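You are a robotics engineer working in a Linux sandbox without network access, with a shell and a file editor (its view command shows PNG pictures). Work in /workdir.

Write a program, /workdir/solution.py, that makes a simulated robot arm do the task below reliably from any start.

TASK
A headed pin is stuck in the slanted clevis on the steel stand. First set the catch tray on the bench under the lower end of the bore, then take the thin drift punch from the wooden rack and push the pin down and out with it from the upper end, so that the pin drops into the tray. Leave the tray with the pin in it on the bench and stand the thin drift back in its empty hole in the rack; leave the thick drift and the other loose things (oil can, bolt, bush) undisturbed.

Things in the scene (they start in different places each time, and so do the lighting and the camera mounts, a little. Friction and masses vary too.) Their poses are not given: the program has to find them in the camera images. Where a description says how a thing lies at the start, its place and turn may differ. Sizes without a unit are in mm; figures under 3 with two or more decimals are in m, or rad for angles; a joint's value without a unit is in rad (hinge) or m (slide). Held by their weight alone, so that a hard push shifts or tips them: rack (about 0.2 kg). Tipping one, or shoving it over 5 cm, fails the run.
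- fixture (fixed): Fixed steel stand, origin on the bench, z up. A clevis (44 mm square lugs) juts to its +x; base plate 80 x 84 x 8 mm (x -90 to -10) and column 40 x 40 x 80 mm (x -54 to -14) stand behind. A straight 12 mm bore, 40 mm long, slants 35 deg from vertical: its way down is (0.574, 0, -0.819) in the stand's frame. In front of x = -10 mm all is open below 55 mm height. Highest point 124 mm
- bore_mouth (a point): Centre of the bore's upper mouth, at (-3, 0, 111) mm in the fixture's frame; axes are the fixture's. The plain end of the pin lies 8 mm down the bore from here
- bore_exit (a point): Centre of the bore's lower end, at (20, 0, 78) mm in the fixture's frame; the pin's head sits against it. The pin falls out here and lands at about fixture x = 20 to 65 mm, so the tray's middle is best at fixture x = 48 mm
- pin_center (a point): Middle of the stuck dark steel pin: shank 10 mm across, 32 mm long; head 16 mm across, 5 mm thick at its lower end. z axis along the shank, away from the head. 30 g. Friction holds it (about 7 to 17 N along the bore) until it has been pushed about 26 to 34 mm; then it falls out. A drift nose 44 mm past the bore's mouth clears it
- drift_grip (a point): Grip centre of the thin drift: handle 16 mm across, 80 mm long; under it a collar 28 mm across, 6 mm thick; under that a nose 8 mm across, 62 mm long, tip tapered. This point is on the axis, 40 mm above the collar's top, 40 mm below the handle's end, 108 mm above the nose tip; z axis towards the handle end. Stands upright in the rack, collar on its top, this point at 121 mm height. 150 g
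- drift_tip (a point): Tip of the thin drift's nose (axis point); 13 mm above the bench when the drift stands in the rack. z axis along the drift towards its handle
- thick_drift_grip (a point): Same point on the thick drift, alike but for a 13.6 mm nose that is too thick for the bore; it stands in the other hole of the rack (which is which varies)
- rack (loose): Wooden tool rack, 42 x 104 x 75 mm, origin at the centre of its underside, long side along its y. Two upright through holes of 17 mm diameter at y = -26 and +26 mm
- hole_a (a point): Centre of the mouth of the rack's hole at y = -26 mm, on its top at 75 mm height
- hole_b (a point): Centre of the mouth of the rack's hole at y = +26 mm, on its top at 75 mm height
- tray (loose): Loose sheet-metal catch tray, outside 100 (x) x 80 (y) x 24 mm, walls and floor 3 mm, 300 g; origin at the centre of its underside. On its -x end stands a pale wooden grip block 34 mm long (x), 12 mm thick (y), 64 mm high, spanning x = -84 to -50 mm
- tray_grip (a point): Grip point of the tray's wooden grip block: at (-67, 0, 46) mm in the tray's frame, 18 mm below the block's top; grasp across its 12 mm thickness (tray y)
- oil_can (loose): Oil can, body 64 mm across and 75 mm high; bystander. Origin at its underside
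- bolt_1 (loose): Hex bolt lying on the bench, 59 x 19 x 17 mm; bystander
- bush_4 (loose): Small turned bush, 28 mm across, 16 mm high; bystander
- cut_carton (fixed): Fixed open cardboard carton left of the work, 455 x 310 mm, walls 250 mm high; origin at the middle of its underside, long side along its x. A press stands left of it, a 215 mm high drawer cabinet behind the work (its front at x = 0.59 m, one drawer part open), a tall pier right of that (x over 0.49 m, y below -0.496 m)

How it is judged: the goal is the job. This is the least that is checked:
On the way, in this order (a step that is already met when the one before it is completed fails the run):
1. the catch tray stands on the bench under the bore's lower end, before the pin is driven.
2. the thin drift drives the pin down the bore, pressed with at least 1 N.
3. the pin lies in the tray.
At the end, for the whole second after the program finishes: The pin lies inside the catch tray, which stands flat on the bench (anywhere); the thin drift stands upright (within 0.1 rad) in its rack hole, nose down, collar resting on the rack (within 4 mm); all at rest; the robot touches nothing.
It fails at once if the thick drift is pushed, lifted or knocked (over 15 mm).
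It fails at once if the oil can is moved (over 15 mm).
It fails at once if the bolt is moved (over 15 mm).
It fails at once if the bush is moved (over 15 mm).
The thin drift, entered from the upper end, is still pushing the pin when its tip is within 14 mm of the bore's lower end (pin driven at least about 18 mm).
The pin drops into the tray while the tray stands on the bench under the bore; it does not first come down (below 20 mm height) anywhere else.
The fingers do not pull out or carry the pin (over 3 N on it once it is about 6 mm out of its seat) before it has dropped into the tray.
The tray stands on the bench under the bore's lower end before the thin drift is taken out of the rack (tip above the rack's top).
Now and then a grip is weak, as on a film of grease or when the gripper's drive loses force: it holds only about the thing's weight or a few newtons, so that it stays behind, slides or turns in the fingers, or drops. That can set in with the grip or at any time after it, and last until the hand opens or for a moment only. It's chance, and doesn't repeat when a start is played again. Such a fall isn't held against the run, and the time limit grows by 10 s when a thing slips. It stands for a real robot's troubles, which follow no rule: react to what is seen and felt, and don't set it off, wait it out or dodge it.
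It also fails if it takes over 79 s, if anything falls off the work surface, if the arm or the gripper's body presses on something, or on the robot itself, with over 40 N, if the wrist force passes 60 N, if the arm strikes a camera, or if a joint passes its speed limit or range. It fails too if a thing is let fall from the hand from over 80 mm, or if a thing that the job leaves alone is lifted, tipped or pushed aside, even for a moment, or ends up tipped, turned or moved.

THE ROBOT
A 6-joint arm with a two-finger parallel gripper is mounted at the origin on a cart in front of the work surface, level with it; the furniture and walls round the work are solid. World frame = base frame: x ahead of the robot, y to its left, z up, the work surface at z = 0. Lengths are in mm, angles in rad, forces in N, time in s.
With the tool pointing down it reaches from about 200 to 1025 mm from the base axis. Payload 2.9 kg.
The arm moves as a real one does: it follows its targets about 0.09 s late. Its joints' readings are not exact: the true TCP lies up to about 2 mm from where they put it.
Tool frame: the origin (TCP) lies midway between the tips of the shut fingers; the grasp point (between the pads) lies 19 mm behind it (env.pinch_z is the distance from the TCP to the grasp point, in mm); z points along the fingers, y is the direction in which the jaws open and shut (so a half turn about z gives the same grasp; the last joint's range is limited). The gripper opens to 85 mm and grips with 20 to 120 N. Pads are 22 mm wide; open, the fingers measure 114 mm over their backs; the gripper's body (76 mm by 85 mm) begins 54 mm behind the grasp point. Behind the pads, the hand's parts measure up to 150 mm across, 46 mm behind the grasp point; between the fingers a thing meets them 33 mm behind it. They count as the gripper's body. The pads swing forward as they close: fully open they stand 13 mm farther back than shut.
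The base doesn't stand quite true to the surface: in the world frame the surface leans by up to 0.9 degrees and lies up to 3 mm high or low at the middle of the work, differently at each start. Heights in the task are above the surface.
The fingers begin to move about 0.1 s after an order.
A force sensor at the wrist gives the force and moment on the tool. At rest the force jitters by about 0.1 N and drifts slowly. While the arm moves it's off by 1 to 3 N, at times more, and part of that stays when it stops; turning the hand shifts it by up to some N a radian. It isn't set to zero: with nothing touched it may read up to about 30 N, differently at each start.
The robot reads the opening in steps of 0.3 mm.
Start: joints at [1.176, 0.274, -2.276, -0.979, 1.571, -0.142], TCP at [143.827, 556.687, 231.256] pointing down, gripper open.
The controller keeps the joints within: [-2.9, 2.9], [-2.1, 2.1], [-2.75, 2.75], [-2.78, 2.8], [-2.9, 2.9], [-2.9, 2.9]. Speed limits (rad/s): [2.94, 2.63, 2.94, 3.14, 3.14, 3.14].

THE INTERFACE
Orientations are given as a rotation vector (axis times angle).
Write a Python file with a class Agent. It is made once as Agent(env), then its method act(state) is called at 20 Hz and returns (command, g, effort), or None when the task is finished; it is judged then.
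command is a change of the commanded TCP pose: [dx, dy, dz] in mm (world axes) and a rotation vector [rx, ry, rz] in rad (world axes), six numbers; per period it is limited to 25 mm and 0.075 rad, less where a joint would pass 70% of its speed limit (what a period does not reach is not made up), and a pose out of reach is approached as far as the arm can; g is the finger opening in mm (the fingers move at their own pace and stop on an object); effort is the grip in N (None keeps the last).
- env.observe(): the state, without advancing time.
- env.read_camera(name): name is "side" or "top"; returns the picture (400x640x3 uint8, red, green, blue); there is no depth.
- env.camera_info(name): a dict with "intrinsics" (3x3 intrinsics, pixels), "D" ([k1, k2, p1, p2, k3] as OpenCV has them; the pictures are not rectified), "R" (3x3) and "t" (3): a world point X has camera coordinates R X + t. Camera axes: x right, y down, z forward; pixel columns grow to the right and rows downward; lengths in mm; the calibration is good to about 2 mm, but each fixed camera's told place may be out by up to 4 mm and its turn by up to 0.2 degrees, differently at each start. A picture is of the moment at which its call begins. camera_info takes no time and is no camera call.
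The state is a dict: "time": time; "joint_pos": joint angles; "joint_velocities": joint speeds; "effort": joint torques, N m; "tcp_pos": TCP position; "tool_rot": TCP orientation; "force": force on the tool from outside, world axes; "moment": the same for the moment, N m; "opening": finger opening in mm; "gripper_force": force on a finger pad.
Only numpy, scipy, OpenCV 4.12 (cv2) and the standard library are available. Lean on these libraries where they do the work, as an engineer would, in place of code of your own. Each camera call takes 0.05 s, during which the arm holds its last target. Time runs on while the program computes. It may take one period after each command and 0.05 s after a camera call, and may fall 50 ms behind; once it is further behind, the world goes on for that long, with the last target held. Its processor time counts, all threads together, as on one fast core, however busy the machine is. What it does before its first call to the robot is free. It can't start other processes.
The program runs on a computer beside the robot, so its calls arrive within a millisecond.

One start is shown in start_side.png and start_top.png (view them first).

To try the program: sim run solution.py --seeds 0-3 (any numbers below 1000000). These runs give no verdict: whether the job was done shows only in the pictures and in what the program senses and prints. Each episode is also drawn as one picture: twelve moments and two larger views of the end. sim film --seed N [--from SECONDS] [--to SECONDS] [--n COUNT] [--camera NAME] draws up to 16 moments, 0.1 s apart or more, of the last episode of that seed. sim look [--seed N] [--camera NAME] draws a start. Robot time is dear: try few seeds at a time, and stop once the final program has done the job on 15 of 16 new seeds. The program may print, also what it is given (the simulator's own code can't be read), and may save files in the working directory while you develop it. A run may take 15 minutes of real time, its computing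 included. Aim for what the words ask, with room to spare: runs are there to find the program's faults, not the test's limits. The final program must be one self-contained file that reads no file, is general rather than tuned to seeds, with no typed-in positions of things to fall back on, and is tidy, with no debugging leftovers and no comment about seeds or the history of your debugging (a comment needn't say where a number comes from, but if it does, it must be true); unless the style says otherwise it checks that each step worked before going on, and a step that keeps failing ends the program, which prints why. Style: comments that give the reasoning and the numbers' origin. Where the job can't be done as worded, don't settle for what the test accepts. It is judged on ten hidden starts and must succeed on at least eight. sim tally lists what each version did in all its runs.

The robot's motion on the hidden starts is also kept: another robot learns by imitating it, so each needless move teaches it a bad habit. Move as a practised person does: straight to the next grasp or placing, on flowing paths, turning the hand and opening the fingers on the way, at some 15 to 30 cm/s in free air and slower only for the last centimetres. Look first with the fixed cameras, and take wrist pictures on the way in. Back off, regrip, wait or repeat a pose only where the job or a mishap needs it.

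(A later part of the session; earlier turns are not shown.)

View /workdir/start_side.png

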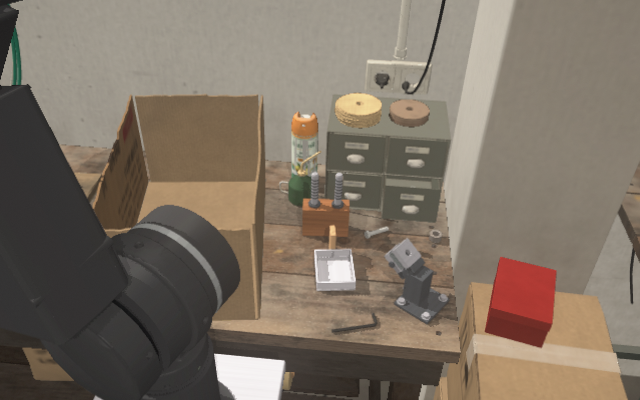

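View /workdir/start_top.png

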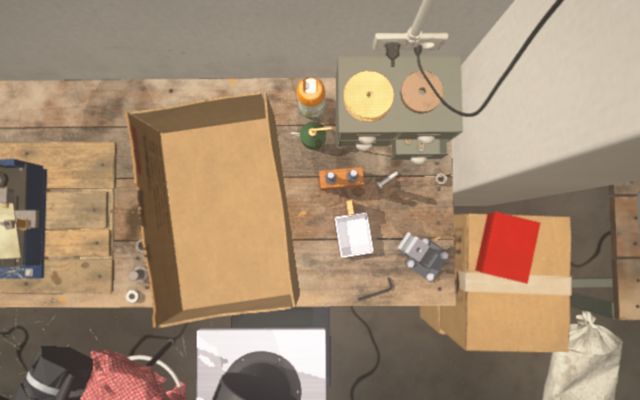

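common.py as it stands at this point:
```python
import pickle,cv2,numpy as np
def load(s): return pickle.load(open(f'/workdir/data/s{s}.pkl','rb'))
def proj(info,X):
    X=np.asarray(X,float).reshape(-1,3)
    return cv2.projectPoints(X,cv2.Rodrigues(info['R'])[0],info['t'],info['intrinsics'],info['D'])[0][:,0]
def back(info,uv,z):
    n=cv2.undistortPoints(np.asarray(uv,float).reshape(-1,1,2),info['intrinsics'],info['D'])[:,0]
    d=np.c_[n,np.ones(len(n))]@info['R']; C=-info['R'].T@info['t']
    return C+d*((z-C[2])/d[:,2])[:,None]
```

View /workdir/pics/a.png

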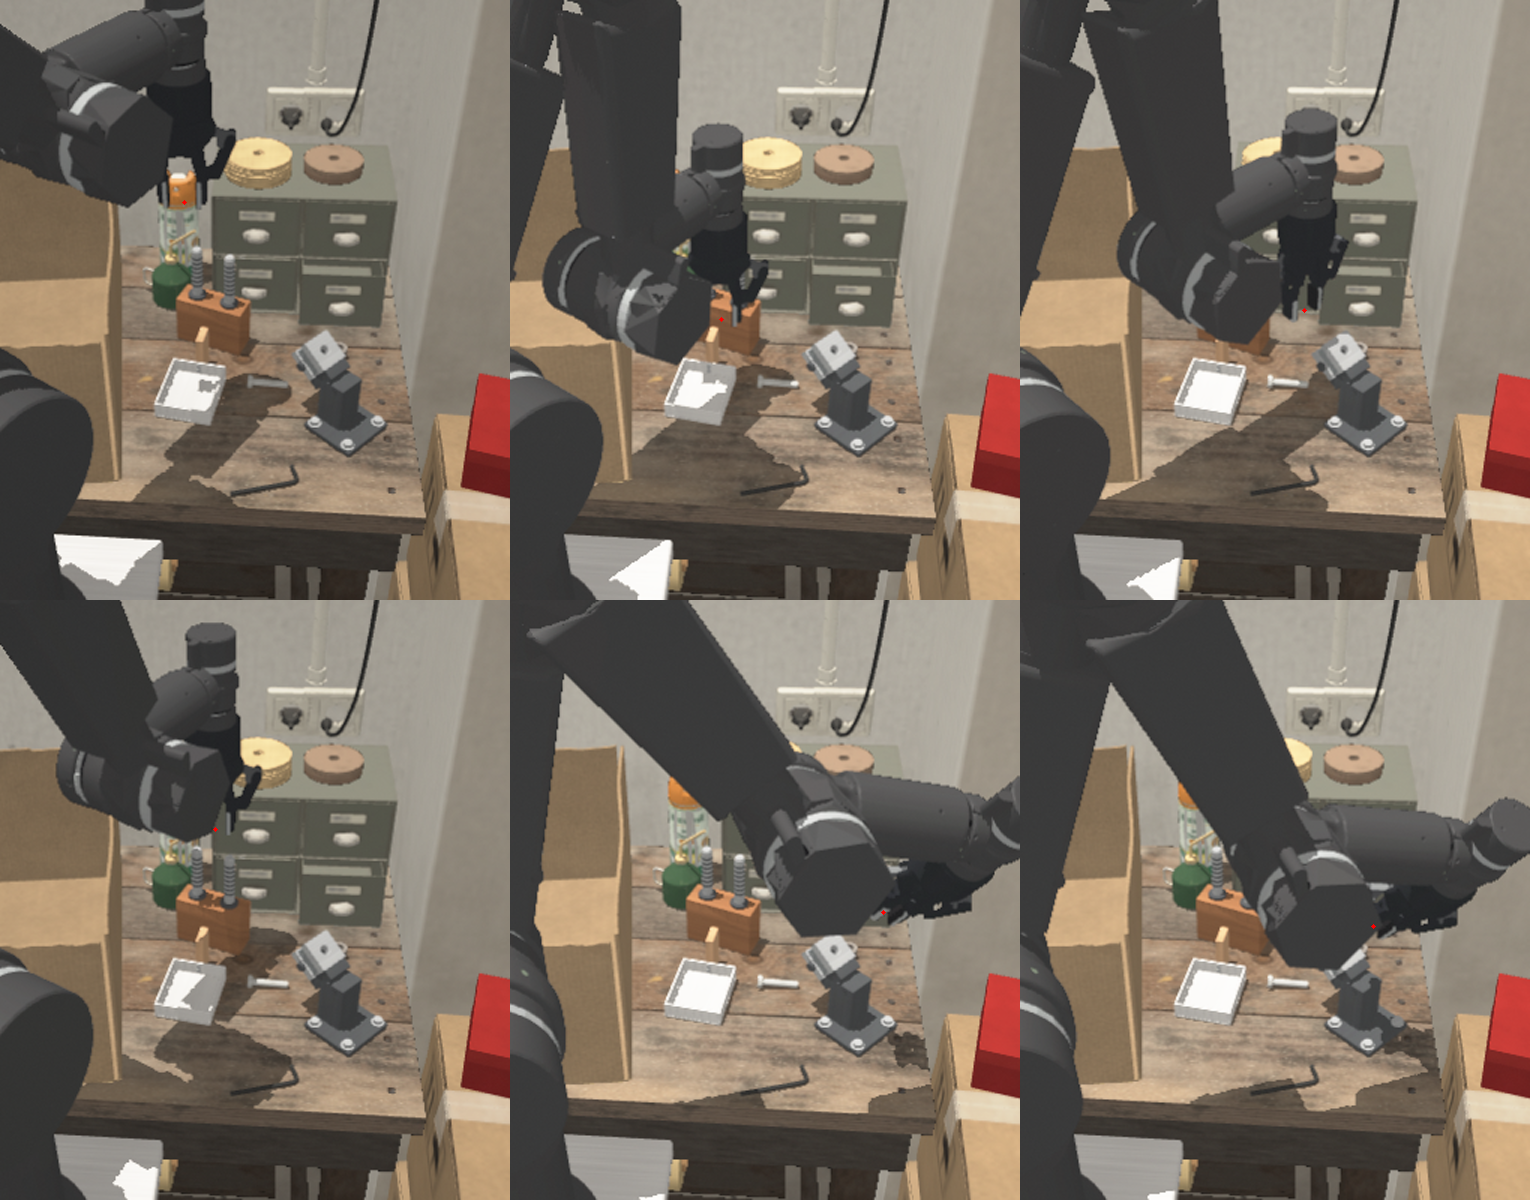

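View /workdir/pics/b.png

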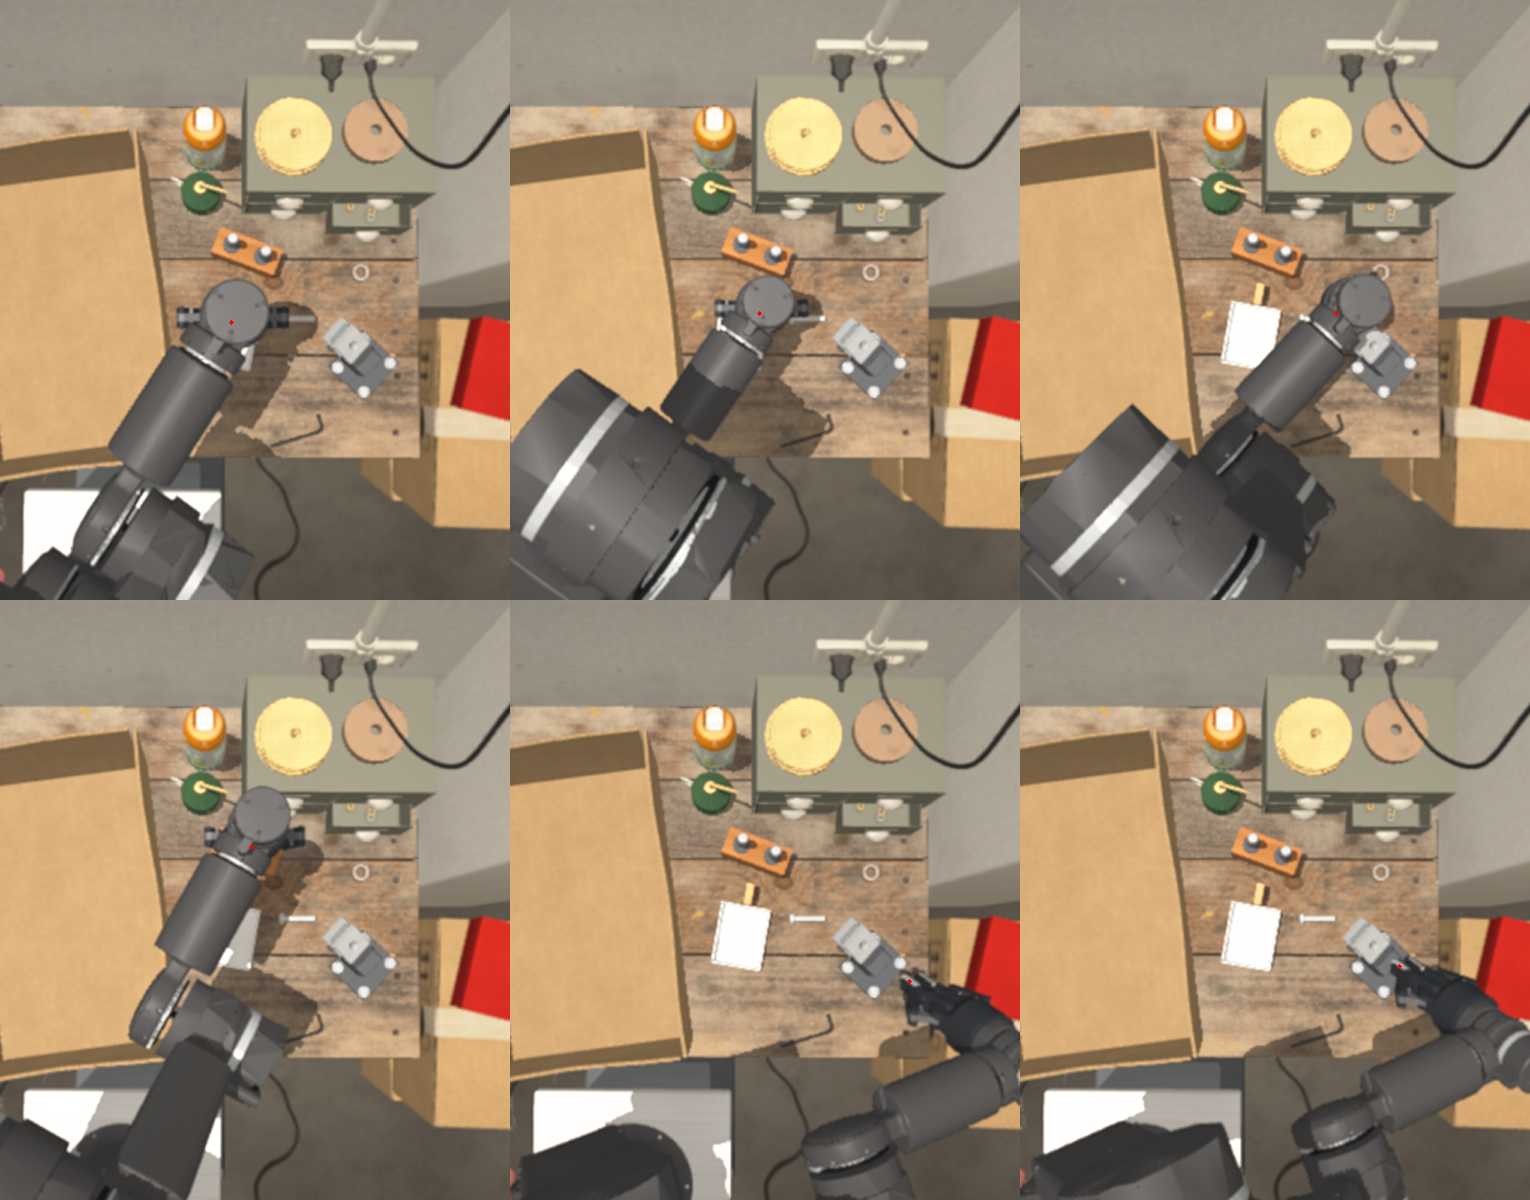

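```bash
cd /workdir; cat > kin.py <<'E'
from common import *
from scipy.spatial.transform import Rotation as Rot
from scipy.optimize import least_squares
log,shots,info=pickle.load(open('data/exp1.pkl','rb'))
Q=np.array([l['joint_pos'] for l in log]);P=np.array([l['tcp_pos'] for l in log]);R=Rot.from_rotvec([l['tool_rot'] for l in log])
def fk(q,p):
    d1,a2,a3,d4,d5,d6,o=p
    q=np.atleast_2d(q)
    Z=lambda a:Rot.from_euler('z',a);Y=lambda a:Rot.from_euler('y',a)
    R1=Z(q[:,0]);R2=R1*Y(q[:,1]);R3=R2*Y(-q[:,2]);R4=R3*Y(q[:,3])
    R5=R4*Z(-(q[:,4]-np.pi/2)*SG)
    pos=np.array([0,0,d1])+R1.apply([o,d4,0])+R2.apply([0,0,a2])+R3.apply([0,0,a3])+R4.apply([0,0,d5])+R5.apply([d6,0,0])
    return pos,R5
for SG in(1,-1):
    r=least_squares(lambda p:(fk(Q,p)[0]-P).ravel(),[200,500,500,80,200,300,0])
    print(SG,r.x,np.abs(r.fun).max())
    if np.abs(r.fun).max()<5: p=r.x;sg=SG
SG=sg
print((fk(Q,p)[1].inv()*R).as_matrix()[::150].round(2),Q[::150,5])
# joint-space errors
def ik(pos,Rm,q):
    def f(q):
        a,R5=fk(q,p); Rt=R5*Rot.from_euler('x',q[5]-Q[0,5])*K
        return np.r_[a[0]-pos,300*(Rt*Rm.inv()).as_rotvec()[0]]
    return least_squares(f,q).x
K=(fk(Q,p)[1].inv()*R)[0]
np.set_printoptions(precision=1,suppress=True,linewidth=200)
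for l in log:
    if 16.5<l['time']<17.5 or 18.9<l['time']<19.6 or 11.3<l['time']<14 or 5.5<l['time']<6:
        qc=ik(l['cp'],Rot.from_rotvec(l['cR']),l['joint_pos'])
        print('%.2f'%l['time'],(qc%.1)*1000,(l['joint_pos']%.1)*1000,(qc-l['joint_pos'])*1000,l['effort'])
E
python3 kin.py
```

View /workdir/pics/film_19_0.png

```text
1 [ -20.1350671   394.24952459  315.26851952   94.3014639    64.12412429
 -137.21691968  190.80503394] 79.42106403978306
-1 [3.21530000e+02 4.58040000e+02 3.66680000e+02 8.15200000e+01
 2.40660000e+02 2.26900000e+02 3.80878369e-14] 3.410605131648481e-13
[[[ 0.   -0.    1.  ]
  [ 0.14 -0.99 -0.  ]
  [ 0.99  0.14 -0.  ]]

 [[-0.   -0.    1.  ]
  [ 0.58 -0.81 -0.  ]
  [ 0.81  0.58  0.  ]]

 [[ 0.   -0.    1.  ]
  [ 0.95 -0.32 -0.  ]
  [ 0.32  0.95  0.  ]]] [-0.14231578 -0.61883494 -1.24882865]
5.55 [34.4 36.4 62.5 96.9 70.8 34.4] [35.5 33.9 63.3 99.3 70.8 35. ] [-1.1  2.5 -0.8 -2.4 -0.  -0.6] [-19.6  33.4  43.  -12.8   1.4   1.9]
5.60 [34.2 39.5 60.5 91.9 70.8 34.2] [35.5 34.5 63.3 99.3 70.8 35. ] [-1.3  5.  -2.8 -7.4 -0.  -0.8] [-19.   36.   41.5 -14.    1.5   1.8]
5.65 [33.9 45.  57.  82.8 70.8 33.9] [35.2 35.1 63.3 98.  70.8 35.1] [ -1.3   9.9  -6.4 -15.3  -0.   -1.2] [-16.6  45.3  36.4 -13.8   1.5   1.8]
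5.70 [33.3 53.6 51.6 68.7 70.8 33.3] [34.8 36.5 63.3 94.2 70.8 35. ] [ -1.5  17.1 -11.8 -25.5  -0.   -1.7] [-16.4  59.2  25.4 -14.2   1.6   1.7]
5.75 [32.6 65.7 44.2 49.3 70.8 32.6] [34.4 39.6 63.3 87.4 70.8 35.1] [ -1.8  26.2 -19.1 -38.1  -0.   -2.5] [-16.9  74.1   6.3 -14.9   1.6   1.6]
5.80 [31.7 81.7 35.  24.1 70.8 31.7] [34.  45.2 62.5 76.2 70.8 35. ] [ -2.3  36.5 -27.5 -52.1  -0.   -3.4] [-17.4  87.9 -11.  -15.    1.7   1.3]
5.85 [30.5  1.9 24.  92.9 70.8 30.5] [33.4 54.2 58.3 59.9 70.8 35. ] [ -2.9  47.7 -34.2 -67.   -0.   -4.5] [-17.8  95.7 -12.4 -15.1   1.7   1. ]
5.90 [29.2 26.5 11.6 55.9 70.8 29.2] [32.7 66.9 50.5 38.8 70.8 35. ] [ -3.5  59.7 -38.8 -82.9   0.   -5.8] [-18.  101.9  -8.1 -15.9   1.7   0.7]
5.95 [27.7 55.7 98.1 13.2 70.8 27.7] [31.7 83.5 40.1 12.  70.8 35. ] [ -4.   72.2 -42.  -98.8  -0.   -7.3] [-18.1 108.5  -4.8 -16.6   1.7   0.2]
11.35 [94.8 40.3 71.7  2.3 70.8 94.8] [94.4 38.4 71.1  1.7 72.  94.6] [ 0.4  1.9  0.6  0.6 -1.2  0.2] [ 15.4 -68.9  33.6   0.    0.8   1.8]
11.40 [94.8 40.2 71.7  2.2 70.8 94.8] [94.6 38.3 71.1  1.7 72.  94.7] [ 0.2  1.9  0.6  0.6 -1.2  0.1] [ 15.4 -67.1  33.8   0.    0.7   1.9]
11.55 [95.2 40.1 71.4  2.1 70.8 95.2] [95.1 38.3 71.1  1.7 72.  95. ] [ 0.2  1.8  0.3  0.5 -1.2  0.3] [ 15.5 -62.   34.1   0.    0.4   1.9]
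11.60 [96.  39.9 71.   1.9 70.8 96. ] [95.2 38.4 71.1  1.7 72.  95.1] [ 0.9  1.5 -0.2  0.2 -1.2  1. ] [ 16.2 -61.   33.7  -0.    0.3   1.9]
11.65 [97.1 39.5 70.3  1.6 70.8 97.1] [95.4 38.4 71.1  1.7 72.  95.4] [ 1.7  1.2 -0.8 -0.1 -1.2  1.7] [ 17.1 -61.1  32.5  -0.3   0.2   1.9]
11.70 [98.2 39.2 69.7  1.3 70.8 98.2] [95.9 38.3 71.1  1.7 72.  96. ] [ 2.3  0.8 -1.4 -0.4 -1.2  2.2] [ 17.5 -62.4  30.3  -0.7   0.1   1.9]
11.75 [99.  38.9 69.2  1.1 70.8 99. ] [96.7 38.3 71.1  1.7 72.  96.9] [ 2.2  0.6 -1.9 -0.6 -1.2  2.1] [ 17.1 -64.3  27.4  -1.2   0.    1.9]
11.80 [99.4 38.8 69.   1.  70.8 99.4] [97.8 38.4 71.1  1.7 72.  97.9] [ 1.6  0.5 -2.1 -0.7 -1.2  1.5] [ 15.9 -66.3  24.3  -1.9  -0.1   1.9]
11.85 [99.4 38.8 68.9  0.9 70.8 99.4] [98.8 38.3 71.1  1.7 72.  98.8] [ 0.6  0.5 -2.2 -0.7 -1.2  0.7] [ 14.6 -67.8  21.4  -2.5  -0.1   1.9]
11.90 [99.4 38.8 68.9  0.9 70.8 99.4] [99.6 38.3 71.1  1.7 72.  99.4] [-0.2  0.5 -2.2 -0.7 -1.2  0.1] [ 13.8 -68.6  19.   -3.1  -0.3   1.8]
11.95 [99.4 38.8 68.9  0.9 70.8 99.4] [ 0.1 38.4 71.1  1.7 72.  99.7] [-0.6  0.4 -2.2 -0.7 -1.2 -0.3] [ 14.  -69.1  17.   -3.6  -0.4   1.8]
12.00 [99.4 38.8 68.9  0.9 70.8 99.4] [ 0.2 38.3 71.1  1.7 72.  99.8] [-0.7  0.5 -2.2 -0.7 -1.2 -0.4] [ 14.7 -69.6  14.9  -4.1  -0.5   1.9]
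12.05 [99.4 38.8 68.9  0.9 70.8 99.4] [ 0.2 38.3 71.1  1.7 72.  99.9] [-0.7  0.5 -2.2 -0.7 -1.2 -0.4] [ 14.4 -70.3  12.9  -4.5  -0.5   1.9]
12.10 [99.4 38.8 68.9  0.9 70.8 99.4] [ 0.2 38.4 71.1  1.7 72.  99.9] [-0.7  0.4 -2.2 -0.7 -1.2 -0.5] [ 14.  -71.   10.9  -5.   -0.6   1.9]
12.15 [99.4 38.8 68.9  0.9 70.8 99.4] [ 0.2 38.3 71.1  1.7 72.  99.9] [-0.7  0.4 -2.2 -0.7 -1.2 -0.5] [ 13.7 -71.7   8.8  -5.4  -0.7   1.8]
12.20 [99.4 38.8 68.9  0.9 70.8 99.4] [ 0.2 38.3 71.1  1.7 72.  99.9] [-0.7  0.5 -2.2 -0.7 -1.2 -0.5] [ 13.5 -72.5   6.8  -5.9  -0.8   1.9]
12.25 [99.4 38.8 68.9  0.9 70.8 99.4] [ 0.2 38.4 71.1  1.7 72.  99.9] [-0.7  0.4 -2.2 -0.7 -1.2 -0.5] [ 13.2 -73.2   4.7  -6.3  -0.9   1.9]
12.30 [99.3 38.8 69.   1.  70.8 99.3] [ 0.2 38.4 71.1  1.7 72.  99.9] [-0.9  0.5 -2.1 -0.7 -1.2 -0.6] [ 13.  -74.    2.7  -6.8  -1.    1.9]
12.35 [98.5 39.1 69.5  1.2 70.8 98.5] [ 0.2 38.4 71.1  1.7 72.  99.9] [-1.7  0.7 -1.6 -0.5 -1.2 -1.4] [ 12.3 -74.5   0.8  -7.2  -1.1   1.8]
12.40 [96.9 39.6 70.5  1.7 70.8 96.9] [ 0.2 38.3 71.1  1.7 72.  99.9] [-3.3  1.3 -0.7 -0.  -1.2 -3.1] [  9.1 -73.9  -0.3  -7.5  -1.2   1.7]
12.45 [94.8 40.3 71.7  2.3 70.8 94.8] [ 0.2 38.4 71.1  1.7 72.  99.9] [-5.4  1.9  0.6  0.6 -1.2 -5.2] [  1.7 -70.9   0.4  -7.5  -1.3   1.4]
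12.50 [92.7 40.9 73.   2.9 70.8 92.7] [ 0.2 38.3 71.1  1.7 72.  99.9] [-7.5  2.6  1.9  1.2 -1.2 -7.3] [ -9.8 -65.7   3.   -7.1  -1.4   0.8]
12.55 [91.  41.4 74.   3.3 70.8 91. ] [ 0.2 38.3 71.1  1.7 72.  99.9] [-9.1  3.1  2.8  1.7 -1.2 -8.9] [-21.7 -59.    7.   -6.4  -1.5  -0.2]
12.60 [90.2 41.7 74.5  3.6 70.8 90.2] [99.4 38.3 71.1  1.7 72.  99.9] [-9.1  3.3  3.3  1.9 -1.2 -9.7] [-21.9 -52.3  11.4  -5.5  -1.6  -1.3]
12.65 [90.1 41.7 74.5  3.6 70.8 90.1] [97.6 38.4 71.1  1.7 72.  99.8] [-7.5  3.4  3.4  1.9 -1.2 -9.7] [-18.2 -46.5  15.5  -4.6  -1.7  -2.3]
12.70 [90.1 41.7 74.5  3.6 70.8 90.1] [95.7 38.4 71.1  1.7 72.  96.9] [-5.6  3.4  3.4  1.9 -1.2 -6.8] [-14.8 -42.1  18.5  -3.9  -1.8  -1.8]
12.75 [90.1 41.7 74.5  3.6 70.8 90.1] [94.1 38.4 71.1  1.7 72.  94.8] [-4.   3.4  3.4  1.9 -1.2 -4.7] [-13.8 -38.4  20.8  -3.3  -1.9  -1.8]
12.80 [90.1 41.7 74.5  3.6 70.8 90.1] [93.  38.4 71.1  1.7 72.  94.1] [-2.9  3.4  3.4  1.9 -1.2 -4. ] [-14.4 -34.5  23.   -2.8  -2.   -1.9]
12.85 [90.1 41.7 74.5  3.6 70.8 90.1] [92.3 38.4 71.1  1.7 72.  93.3] [-2.2  3.4  3.4  1.9 -1.2 -3.2] [-15.2 -30.5  25.3  -2.4  -2.1  -1.8]
12.90 [90.1 41.7 74.5  3.6 70.8 90.1] [91.8 38.3 71.1  1.7 72.  92.7] [-1.7  3.4  3.4  2.  -1.2 -2.6] [-15.7 -26.3  27.6  -1.9  -2.2  -1.8]
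12.95 [90.1 41.7 74.5  3.6 70.8 90.1] [91.5 38.4 71.1  1.7 72.  92.3] [-1.4  3.4  3.4  1.9 -1.2 -2.2] [-16.  -22.   30.   -1.4  -2.3  -1.9]
13.00 [90.1 41.7 74.5  3.6 70.8 90.1] [91.2 38.4 71.1  1.7 72.  92. ] [-1.2  3.4  3.4  1.9 -1.2 -1.9] [-16.1 -17.8  32.3  -1.   -2.3  -1.9]
13.05 [90.1 41.7 74.5  3.6 70.8 90.1] [91.  38.3 71.1  1.7 72.  91.7] [-1.   3.4  3.4  1.9 -1.2 -1.6] [-16.1 -13.5  34.6  -0.5  -2.4  -1.9]
13.10 [90.2 41.7 74.5  3.6 70.8 90.2] [90.9 38.3 71.1  1.7 72.  91.5] [-0.8  3.4  3.4  1.9 -1.2 -1.3] [-16.1  -9.3  37.   -0.1  -2.5  -1.8]
13.15 [90.6 41.6 74.3  3.5 70.8 90.6] [90.8 38.4 71.1  1.7 72.  91.3] [-0.2  3.2  3.1  1.8 -1.2 -0.7] [-16.   -5.1  39.3   0.4  -2.6  -1.9]
13.20 [91.4 41.3 73.8  3.2 70.8 91.4] [90.8 38.3 71.5  1.7 72.  91.2] [ 0.6  3.   2.3  1.6 -1.2  0.2] [-15.3  -1.6  37.2   0.8  -2.7  -1.8]
13.25 [92.4 41.  73.1  2.9 70.8 92.4] [90.7 38.4 72.2  1.7 72.  91.2] [ 1.7  2.6  0.9  1.3 -1.2  1.2] [-11.9   0.8  34.5   1.   -2.8  -1.7]
13.30 [93.5 40.7 72.5  2.6 70.8 93.5] [90.7 38.3 72.7  1.7 71.1 91.2] [ 2.7  2.3 -0.2  1.  -0.3  2.2] [-6.5  2.  32.9  1.  -2.2 -1.5]
13.35 [94.3 40.4 72.   2.4 70.8 94.3] [90.8 38.3 72.8  1.7 70.7 91.2] [ 3.5  2.1 -0.8  0.7  0.1  3.1] [-0.   2.6 31.8  0.9 -2.1 -1. ]
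13.40 [94.7 40.3 71.8  2.3 70.8 94.7] [90.7 38.3 72.8  1.7 70.7 91.2] [ 3.9  1.9 -1.   0.6  0.1  3.5] [ 6.3  3.  29.5  0.7 -2.1 -0.5]
13.45 [94.8 40.3 71.7  2.3 70.8 94.8] [90.7 38.3 72.8  1.7 70.7 91.2] [ 4.   1.9 -1.1  0.6  0.1  3.5] [11.5  4.  27.5  0.5 -2.  -0. ]
13.50 [94.8 40.3 71.7  2.3 70.8 94.8] [90.7 38.3 72.8  1.7 70.7 91.2] [ 4.   1.9 -1.1  0.6  0.1  3.5] [15.3  5.7 26.   0.4 -1.9  0.5]
13.55 [94.8 40.3 71.7  2.3 70.8 94.8] [90.7 38.3 72.8  1.7 70.7 91.2] [ 4.   1.9 -1.1  0.6  0.1  3.5] [18.6  7.7 24.8  0.3 -1.9  0.9]
13.60 [94.8 40.3 71.7  2.3 70.8 94.8] [90.9 38.3 72.8  1.7 70.7 91.2] [ 3.8  1.9 -1.1  0.6  0.1  3.5] [17.9  9.7 23.7  0.3 -1.8  1.2]
13.65 [94.8 40.3 71.7  2.3 70.8 94.8] [91.5 38.3 72.8  1.7 70.7 91.2] [ 3.3  1.9 -1.1  0.6  0.   3.5] [16.5 11.5 22.5  0.3 -1.8  1.6]
13.70 [94.8 40.3 71.7  2.3 70.8 94.8] [92.2 38.3 72.8  1.7 70.7 91.2] [ 2.5  1.9 -1.1  0.6  0.1  3.5] [15.7 13.3 21.4  0.3 -1.7  1.9]
13.75 [94.8 40.3 71.7  2.3 70.8 94.8] [93.  38.3 72.8  1.7 70.8 91.2] [ 1.8  1.9 -1.1  0.6  0.   3.6] [15.3 15.  20.2  0.3 -1.7  2.2]
13.80 [94.8 40.3 71.7  2.3 70.8 94.8] [93.6 38.4 72.8  1.7 70.7 92.5] [ 1.2  1.9 -1.1  0.6  0.1  2.3] [15.1 16.8 19.   0.3 -1.6  1.8]
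13.85 [94.8 40.3 71.7  2.3 70.8 94.8] [94.1 38.3 72.8  1.7 70.7 93.4] [ 0.7  1.9 -1.1  0.6  0.1  1.3] [15.1 18.6 17.8  0.3 -1.6  1.8]
13.90 [94.6 40.2 71.7  2.2 70.9 94.6] [94.5 38.5 72.8  1.7 70.7 93.5] [ 0.2  1.8 -1.1  0.5  0.1  1.1] [15.  15.  16.6  0.3 -1.5  1.9]
13.95 [93.9 40.1 71.2  1.7 71.5 93.9] [94.8 39.  72.8  1.7 70.7 93.9] [-0.8  1.1 -1.6  0.   0.7  0. ] [14.9  8.4 15.3  0.3 -1.5  1.9]
16.55 [46.3 41.8 17.9 53.3  8.4 61.3] [46.  41.2 17.6 54.9  9.3 61.2] [ 0.2  0.6  0.3 -1.6 -0.9  0.1] [-10.8 -89.3  37.5   0.1   2.8  -1.8]
16.60 [46.6 42.5 17.3 51.8  8.5 61.6] [46.  41.2 17.6 54.9  9.3 61.2] [ 0.6  1.2 -0.3 -3.1 -0.8  0.4] [ -9.9 -88.5  36.5  -0.9   2.8  -1.8]
16.65 [47.1 43.5 16.4 49.7  8.7 62.2] [46.  41.2 17.6 54.9  9.4 61.2] [ 1.1  2.2 -1.1 -5.2 -0.7  1. ] [ -8.2 -85.3  34.6  -2.7   2.8  -1.7]
16.70 [47.7 44.7 15.3 46.9  8.8 62.9] [46.  41.2 17.6 54.9  9.5 61.2] [ 1.7  3.5 -2.3 -8.  -0.6  1.7] [ -5.7 -78.9  31.5  -5.7   2.8  -1.5]
16.75 [48.6 46.4 13.9 43.4  9.1 63.8] [46.  41.2 17.6 54.9  9.6 61.2] [  2.5   5.1  -3.7 -11.5  -0.5   2.6] [ -2.1 -68.7  26.9 -10.2   2.8  -1.2]
16.80 [49.5 48.3 12.2 39.2  9.4 64.9] [46.  41.2 17.5 54.5  9.8 61.2] [  3.5   7.1  -5.3 -15.3  -0.4   3.7] [  2.7 -54.   20.6 -14.3   2.8  -0.9]
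16.85 [50.7 50.6 10.2 34.2  9.7 66.2] [46.  41.2 17.6 50.7  9.9 61.2] [  4.6   9.4  -7.3 -16.5  -0.2   5. ] [  8.8 -34.2  12.3 -13.1   2.8  -0.4]
16.90 [52.  53.3  8.  28.5 10.1 67.6] [46.  41.2 17.6 45.5 10.2 61.2] [  6.   12.1  -9.6 -17.   -0.1   6.4] [ 16.5  -8.7   1.8 -12.5   2.8   0.3]
16.95 [53.5 56.3  5.5 22.2 10.6 69.3] [46.2 41.2 17.2 40.1 10.6 61.2] [  7.2  15.1 -11.8 -17.9  -0.    8.1] [ 20.6  23.2  -5.8 -12.5   2.8   1.1]
17.00 [55.1 59.7  2.7 15.2 11.  71.1] [47.2 41.9 15.3 34.2 11.  61.2] [  7.9  17.8 -12.6 -19.    0.1   9.9] [ 19.6  38.8  -6.1 -12.3   2.8   2.1]
17.05 [56.8 63.4 99.8  7.5 11.6 73. ] [48.9 44.3 11.9 27.8 11.4 63.1] [  7.9  19.1 -12.2 -20.3   0.2   9.9] [ 18.3  39.1  -3.2 -12.5   2.7   2. ]
17.10 [58.7 67.3 96.6 99.4 12.1 75.1] [51.1 48.3  7.7 21.  11.8 66.6] [  7.6  19.  -11.  -21.6   0.3   8.5] [ 17.3  32.    0.2 -12.8   2.8   1.8]
17.15 [60.7 71.5 93.4 90.7 12.7 77.3] [53.4 53.5  3.3 13.6 12.2 69. ] [  7.3  18.   -9.9 -22.9   0.5   8.3] [ 16.8  23.3   2.3 -13.    2.8   1.9]
17.20 [62.8 76.  90.  81.7 13.3 79.6] [55.8 59.2 99.2  5.6 12.8 71.6] [  6.9  16.8  -9.2 -23.9   0.5   8.1] [ 16.5  16.7   2.7 -13.    2.8   1.9]
17.25 [64.9 80.7 86.5 72.4 13.9 82. ] [58.3 64.9 95.5 97.1 13.3 74.2] [  6.6  15.8  -8.9 -24.7   0.6   7.8] [ 16.4  13.    2.1 -13.    2.8   1.9]
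17.30 [67.1 85.5 83.1 62.8 14.6 84.5] [60.7 70.4 92.  88.1 13.9 76.8] [  6.4  15.1  -8.9 -25.3   0.6   7.6] [ 16.4  12.1   1.  -13.    2.8   1.9]
17.35 [69.3 90.4 79.6 53.1 15.2 86.9] [63.1 75.6 88.5 78.9 14.5 79.5] [  6.2  14.8  -8.9 -25.7   0.7   7.5] [ 16.4  12.7   0.3 -12.9   2.8   1.9]
17.40 [71.5 95.4 76.1 43.4 15.8 89.4] [65.4 80.7 85.1 69.3 15.2 82.1] [  6.1  14.6  -8.9 -25.9   0.7   7.3] [ 16.4  13.8  -0.1 -12.9   2.8   1.9]
17.45 [73.7  0.4 72.8 33.8 16.5 91.9] [67.8 85.7 81.5 59.6 15.8 84.8] [  5.9  14.6  -8.7 -25.9   0.7   7.1] [ 16.3  14.7  -0.1 -12.9   2.8   1.9]
18.95 [92.8 45.8 45.4 49.7 21.8 13.3] [93.2 45.5 44.  47.6 23.  14.2] [-0.5  0.3  1.4  2.1 -1.1 -0.9] [ 15.6   7.7  -1.2 -12.1   2.8   1.8]
19.00 [91.9 43.7 46.5 53.6 21.6 12.3] [93.2 45.5 44.  47.6 23.  14.2] [-1.3 -1.8  2.5  6.  -1.4 -1.8] [ 14.4   3.1  -0.3 -11.1   2.8   1.8]
19.05 [90.4 40.  48.6 60.2 21.2 10.6] [93.2 45.5 44.  47.6 23.  14.2] [-2.8 -5.5  4.6 12.7 -1.8 -3.5] [ 10.8 -11.6   2.7  -7.8   2.7   1.6]
19.10 [88.2 34.6 51.6 69.9 20.6  8.2] [93.2 45.5 44.  47.6 23.  14.2] [ -5.  -10.9   7.6  22.4  -2.4  -6. ] [  3.7 -41.1   9.1  -0.4   2.5   1.2]
19.15 [85.4 27.7 55.6 82.5 19.8  4.9] [93.2 45.5 44.  49.7 23.  14.2] [ -7.9 -17.8  11.7  32.9  -3.2  -9.2] [ -7.6 -88.9  19.9   4.2   2.3   0.5]
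19.20 [81.9 19.4 60.6 97.8 18.8  1.1] [93.2 45.  44.  58.6 23.  14.2] [-11.3 -25.5  16.6  39.1  -4.2 -13.1] [ -21.7 -132.6   36.2    2.3    1.9   -0.7]
19.25 [78.  10.2 66.4 15.1 17.7 96.7] [92.2 41.6 44.6 71.2 23.  14.2] [-14.3 -31.4  21.7  43.8  -5.3 -17.5] [ -25.2 -147.5   48.9    1.3    1.3   -2.3]
19.30 [73.7  0.4 72.8 33.8 16.5 91.9] [89.6 34.7 48.  85.7 23.  10.1] [-15.9 -34.3  24.8  48.1  -6.5 -18.3] [ -24.1 -143.1   51.1    1.5    0.5   -2.1]
19.35 [69.3 90.4 79.6 53.1 15.2 86.9] [85.7 24.7 54.2  1.7 23.   4.4] [-16.4 -34.3  25.4  51.4  -7.8 -17.5] [ -19.9 -118.4   43.3    1.7   -0.2   -1.8]
19.40 [64.9 80.7 86.5 72.4 13.9 82. ] [81.3 13.5 61.7 18.9 23.   0.4] [-16.3 -32.8  24.8  53.5  -9.1 -18.4] [ -18.2 -100.4   37.4    2.2   -0.8   -2. ]
19.45 [60.7 71.5 93.4 90.7 12.7 77.3] [76.7  2.1 69.3 37.3 23.  95.7] [-16.  -30.5  24.1  53.4 -10.3 -18.4] [-17.6 -91.3  35.7   2.1  -1.5  -1.9]
19.50 [56.8 63.4 99.8  7.5 11.6 73. ] [72.1 91.2 76.6 56.3 23.  90.8] [-15.3 -27.9  23.2  51.2 -11.4 -17.8] [-17.1 -86.8  36.1   1.7  -2.3  -1.9]
19.55 [53.5 56.3  5.5 22.2 10.6 69.3] [67.7 81.1 83.5 75.  21.8 86.1] [-14.2 -24.8  22.   47.2 -11.3 -16.8] [-16.4 -83.7  36.6   1.3  -1.9  -1.9]
```

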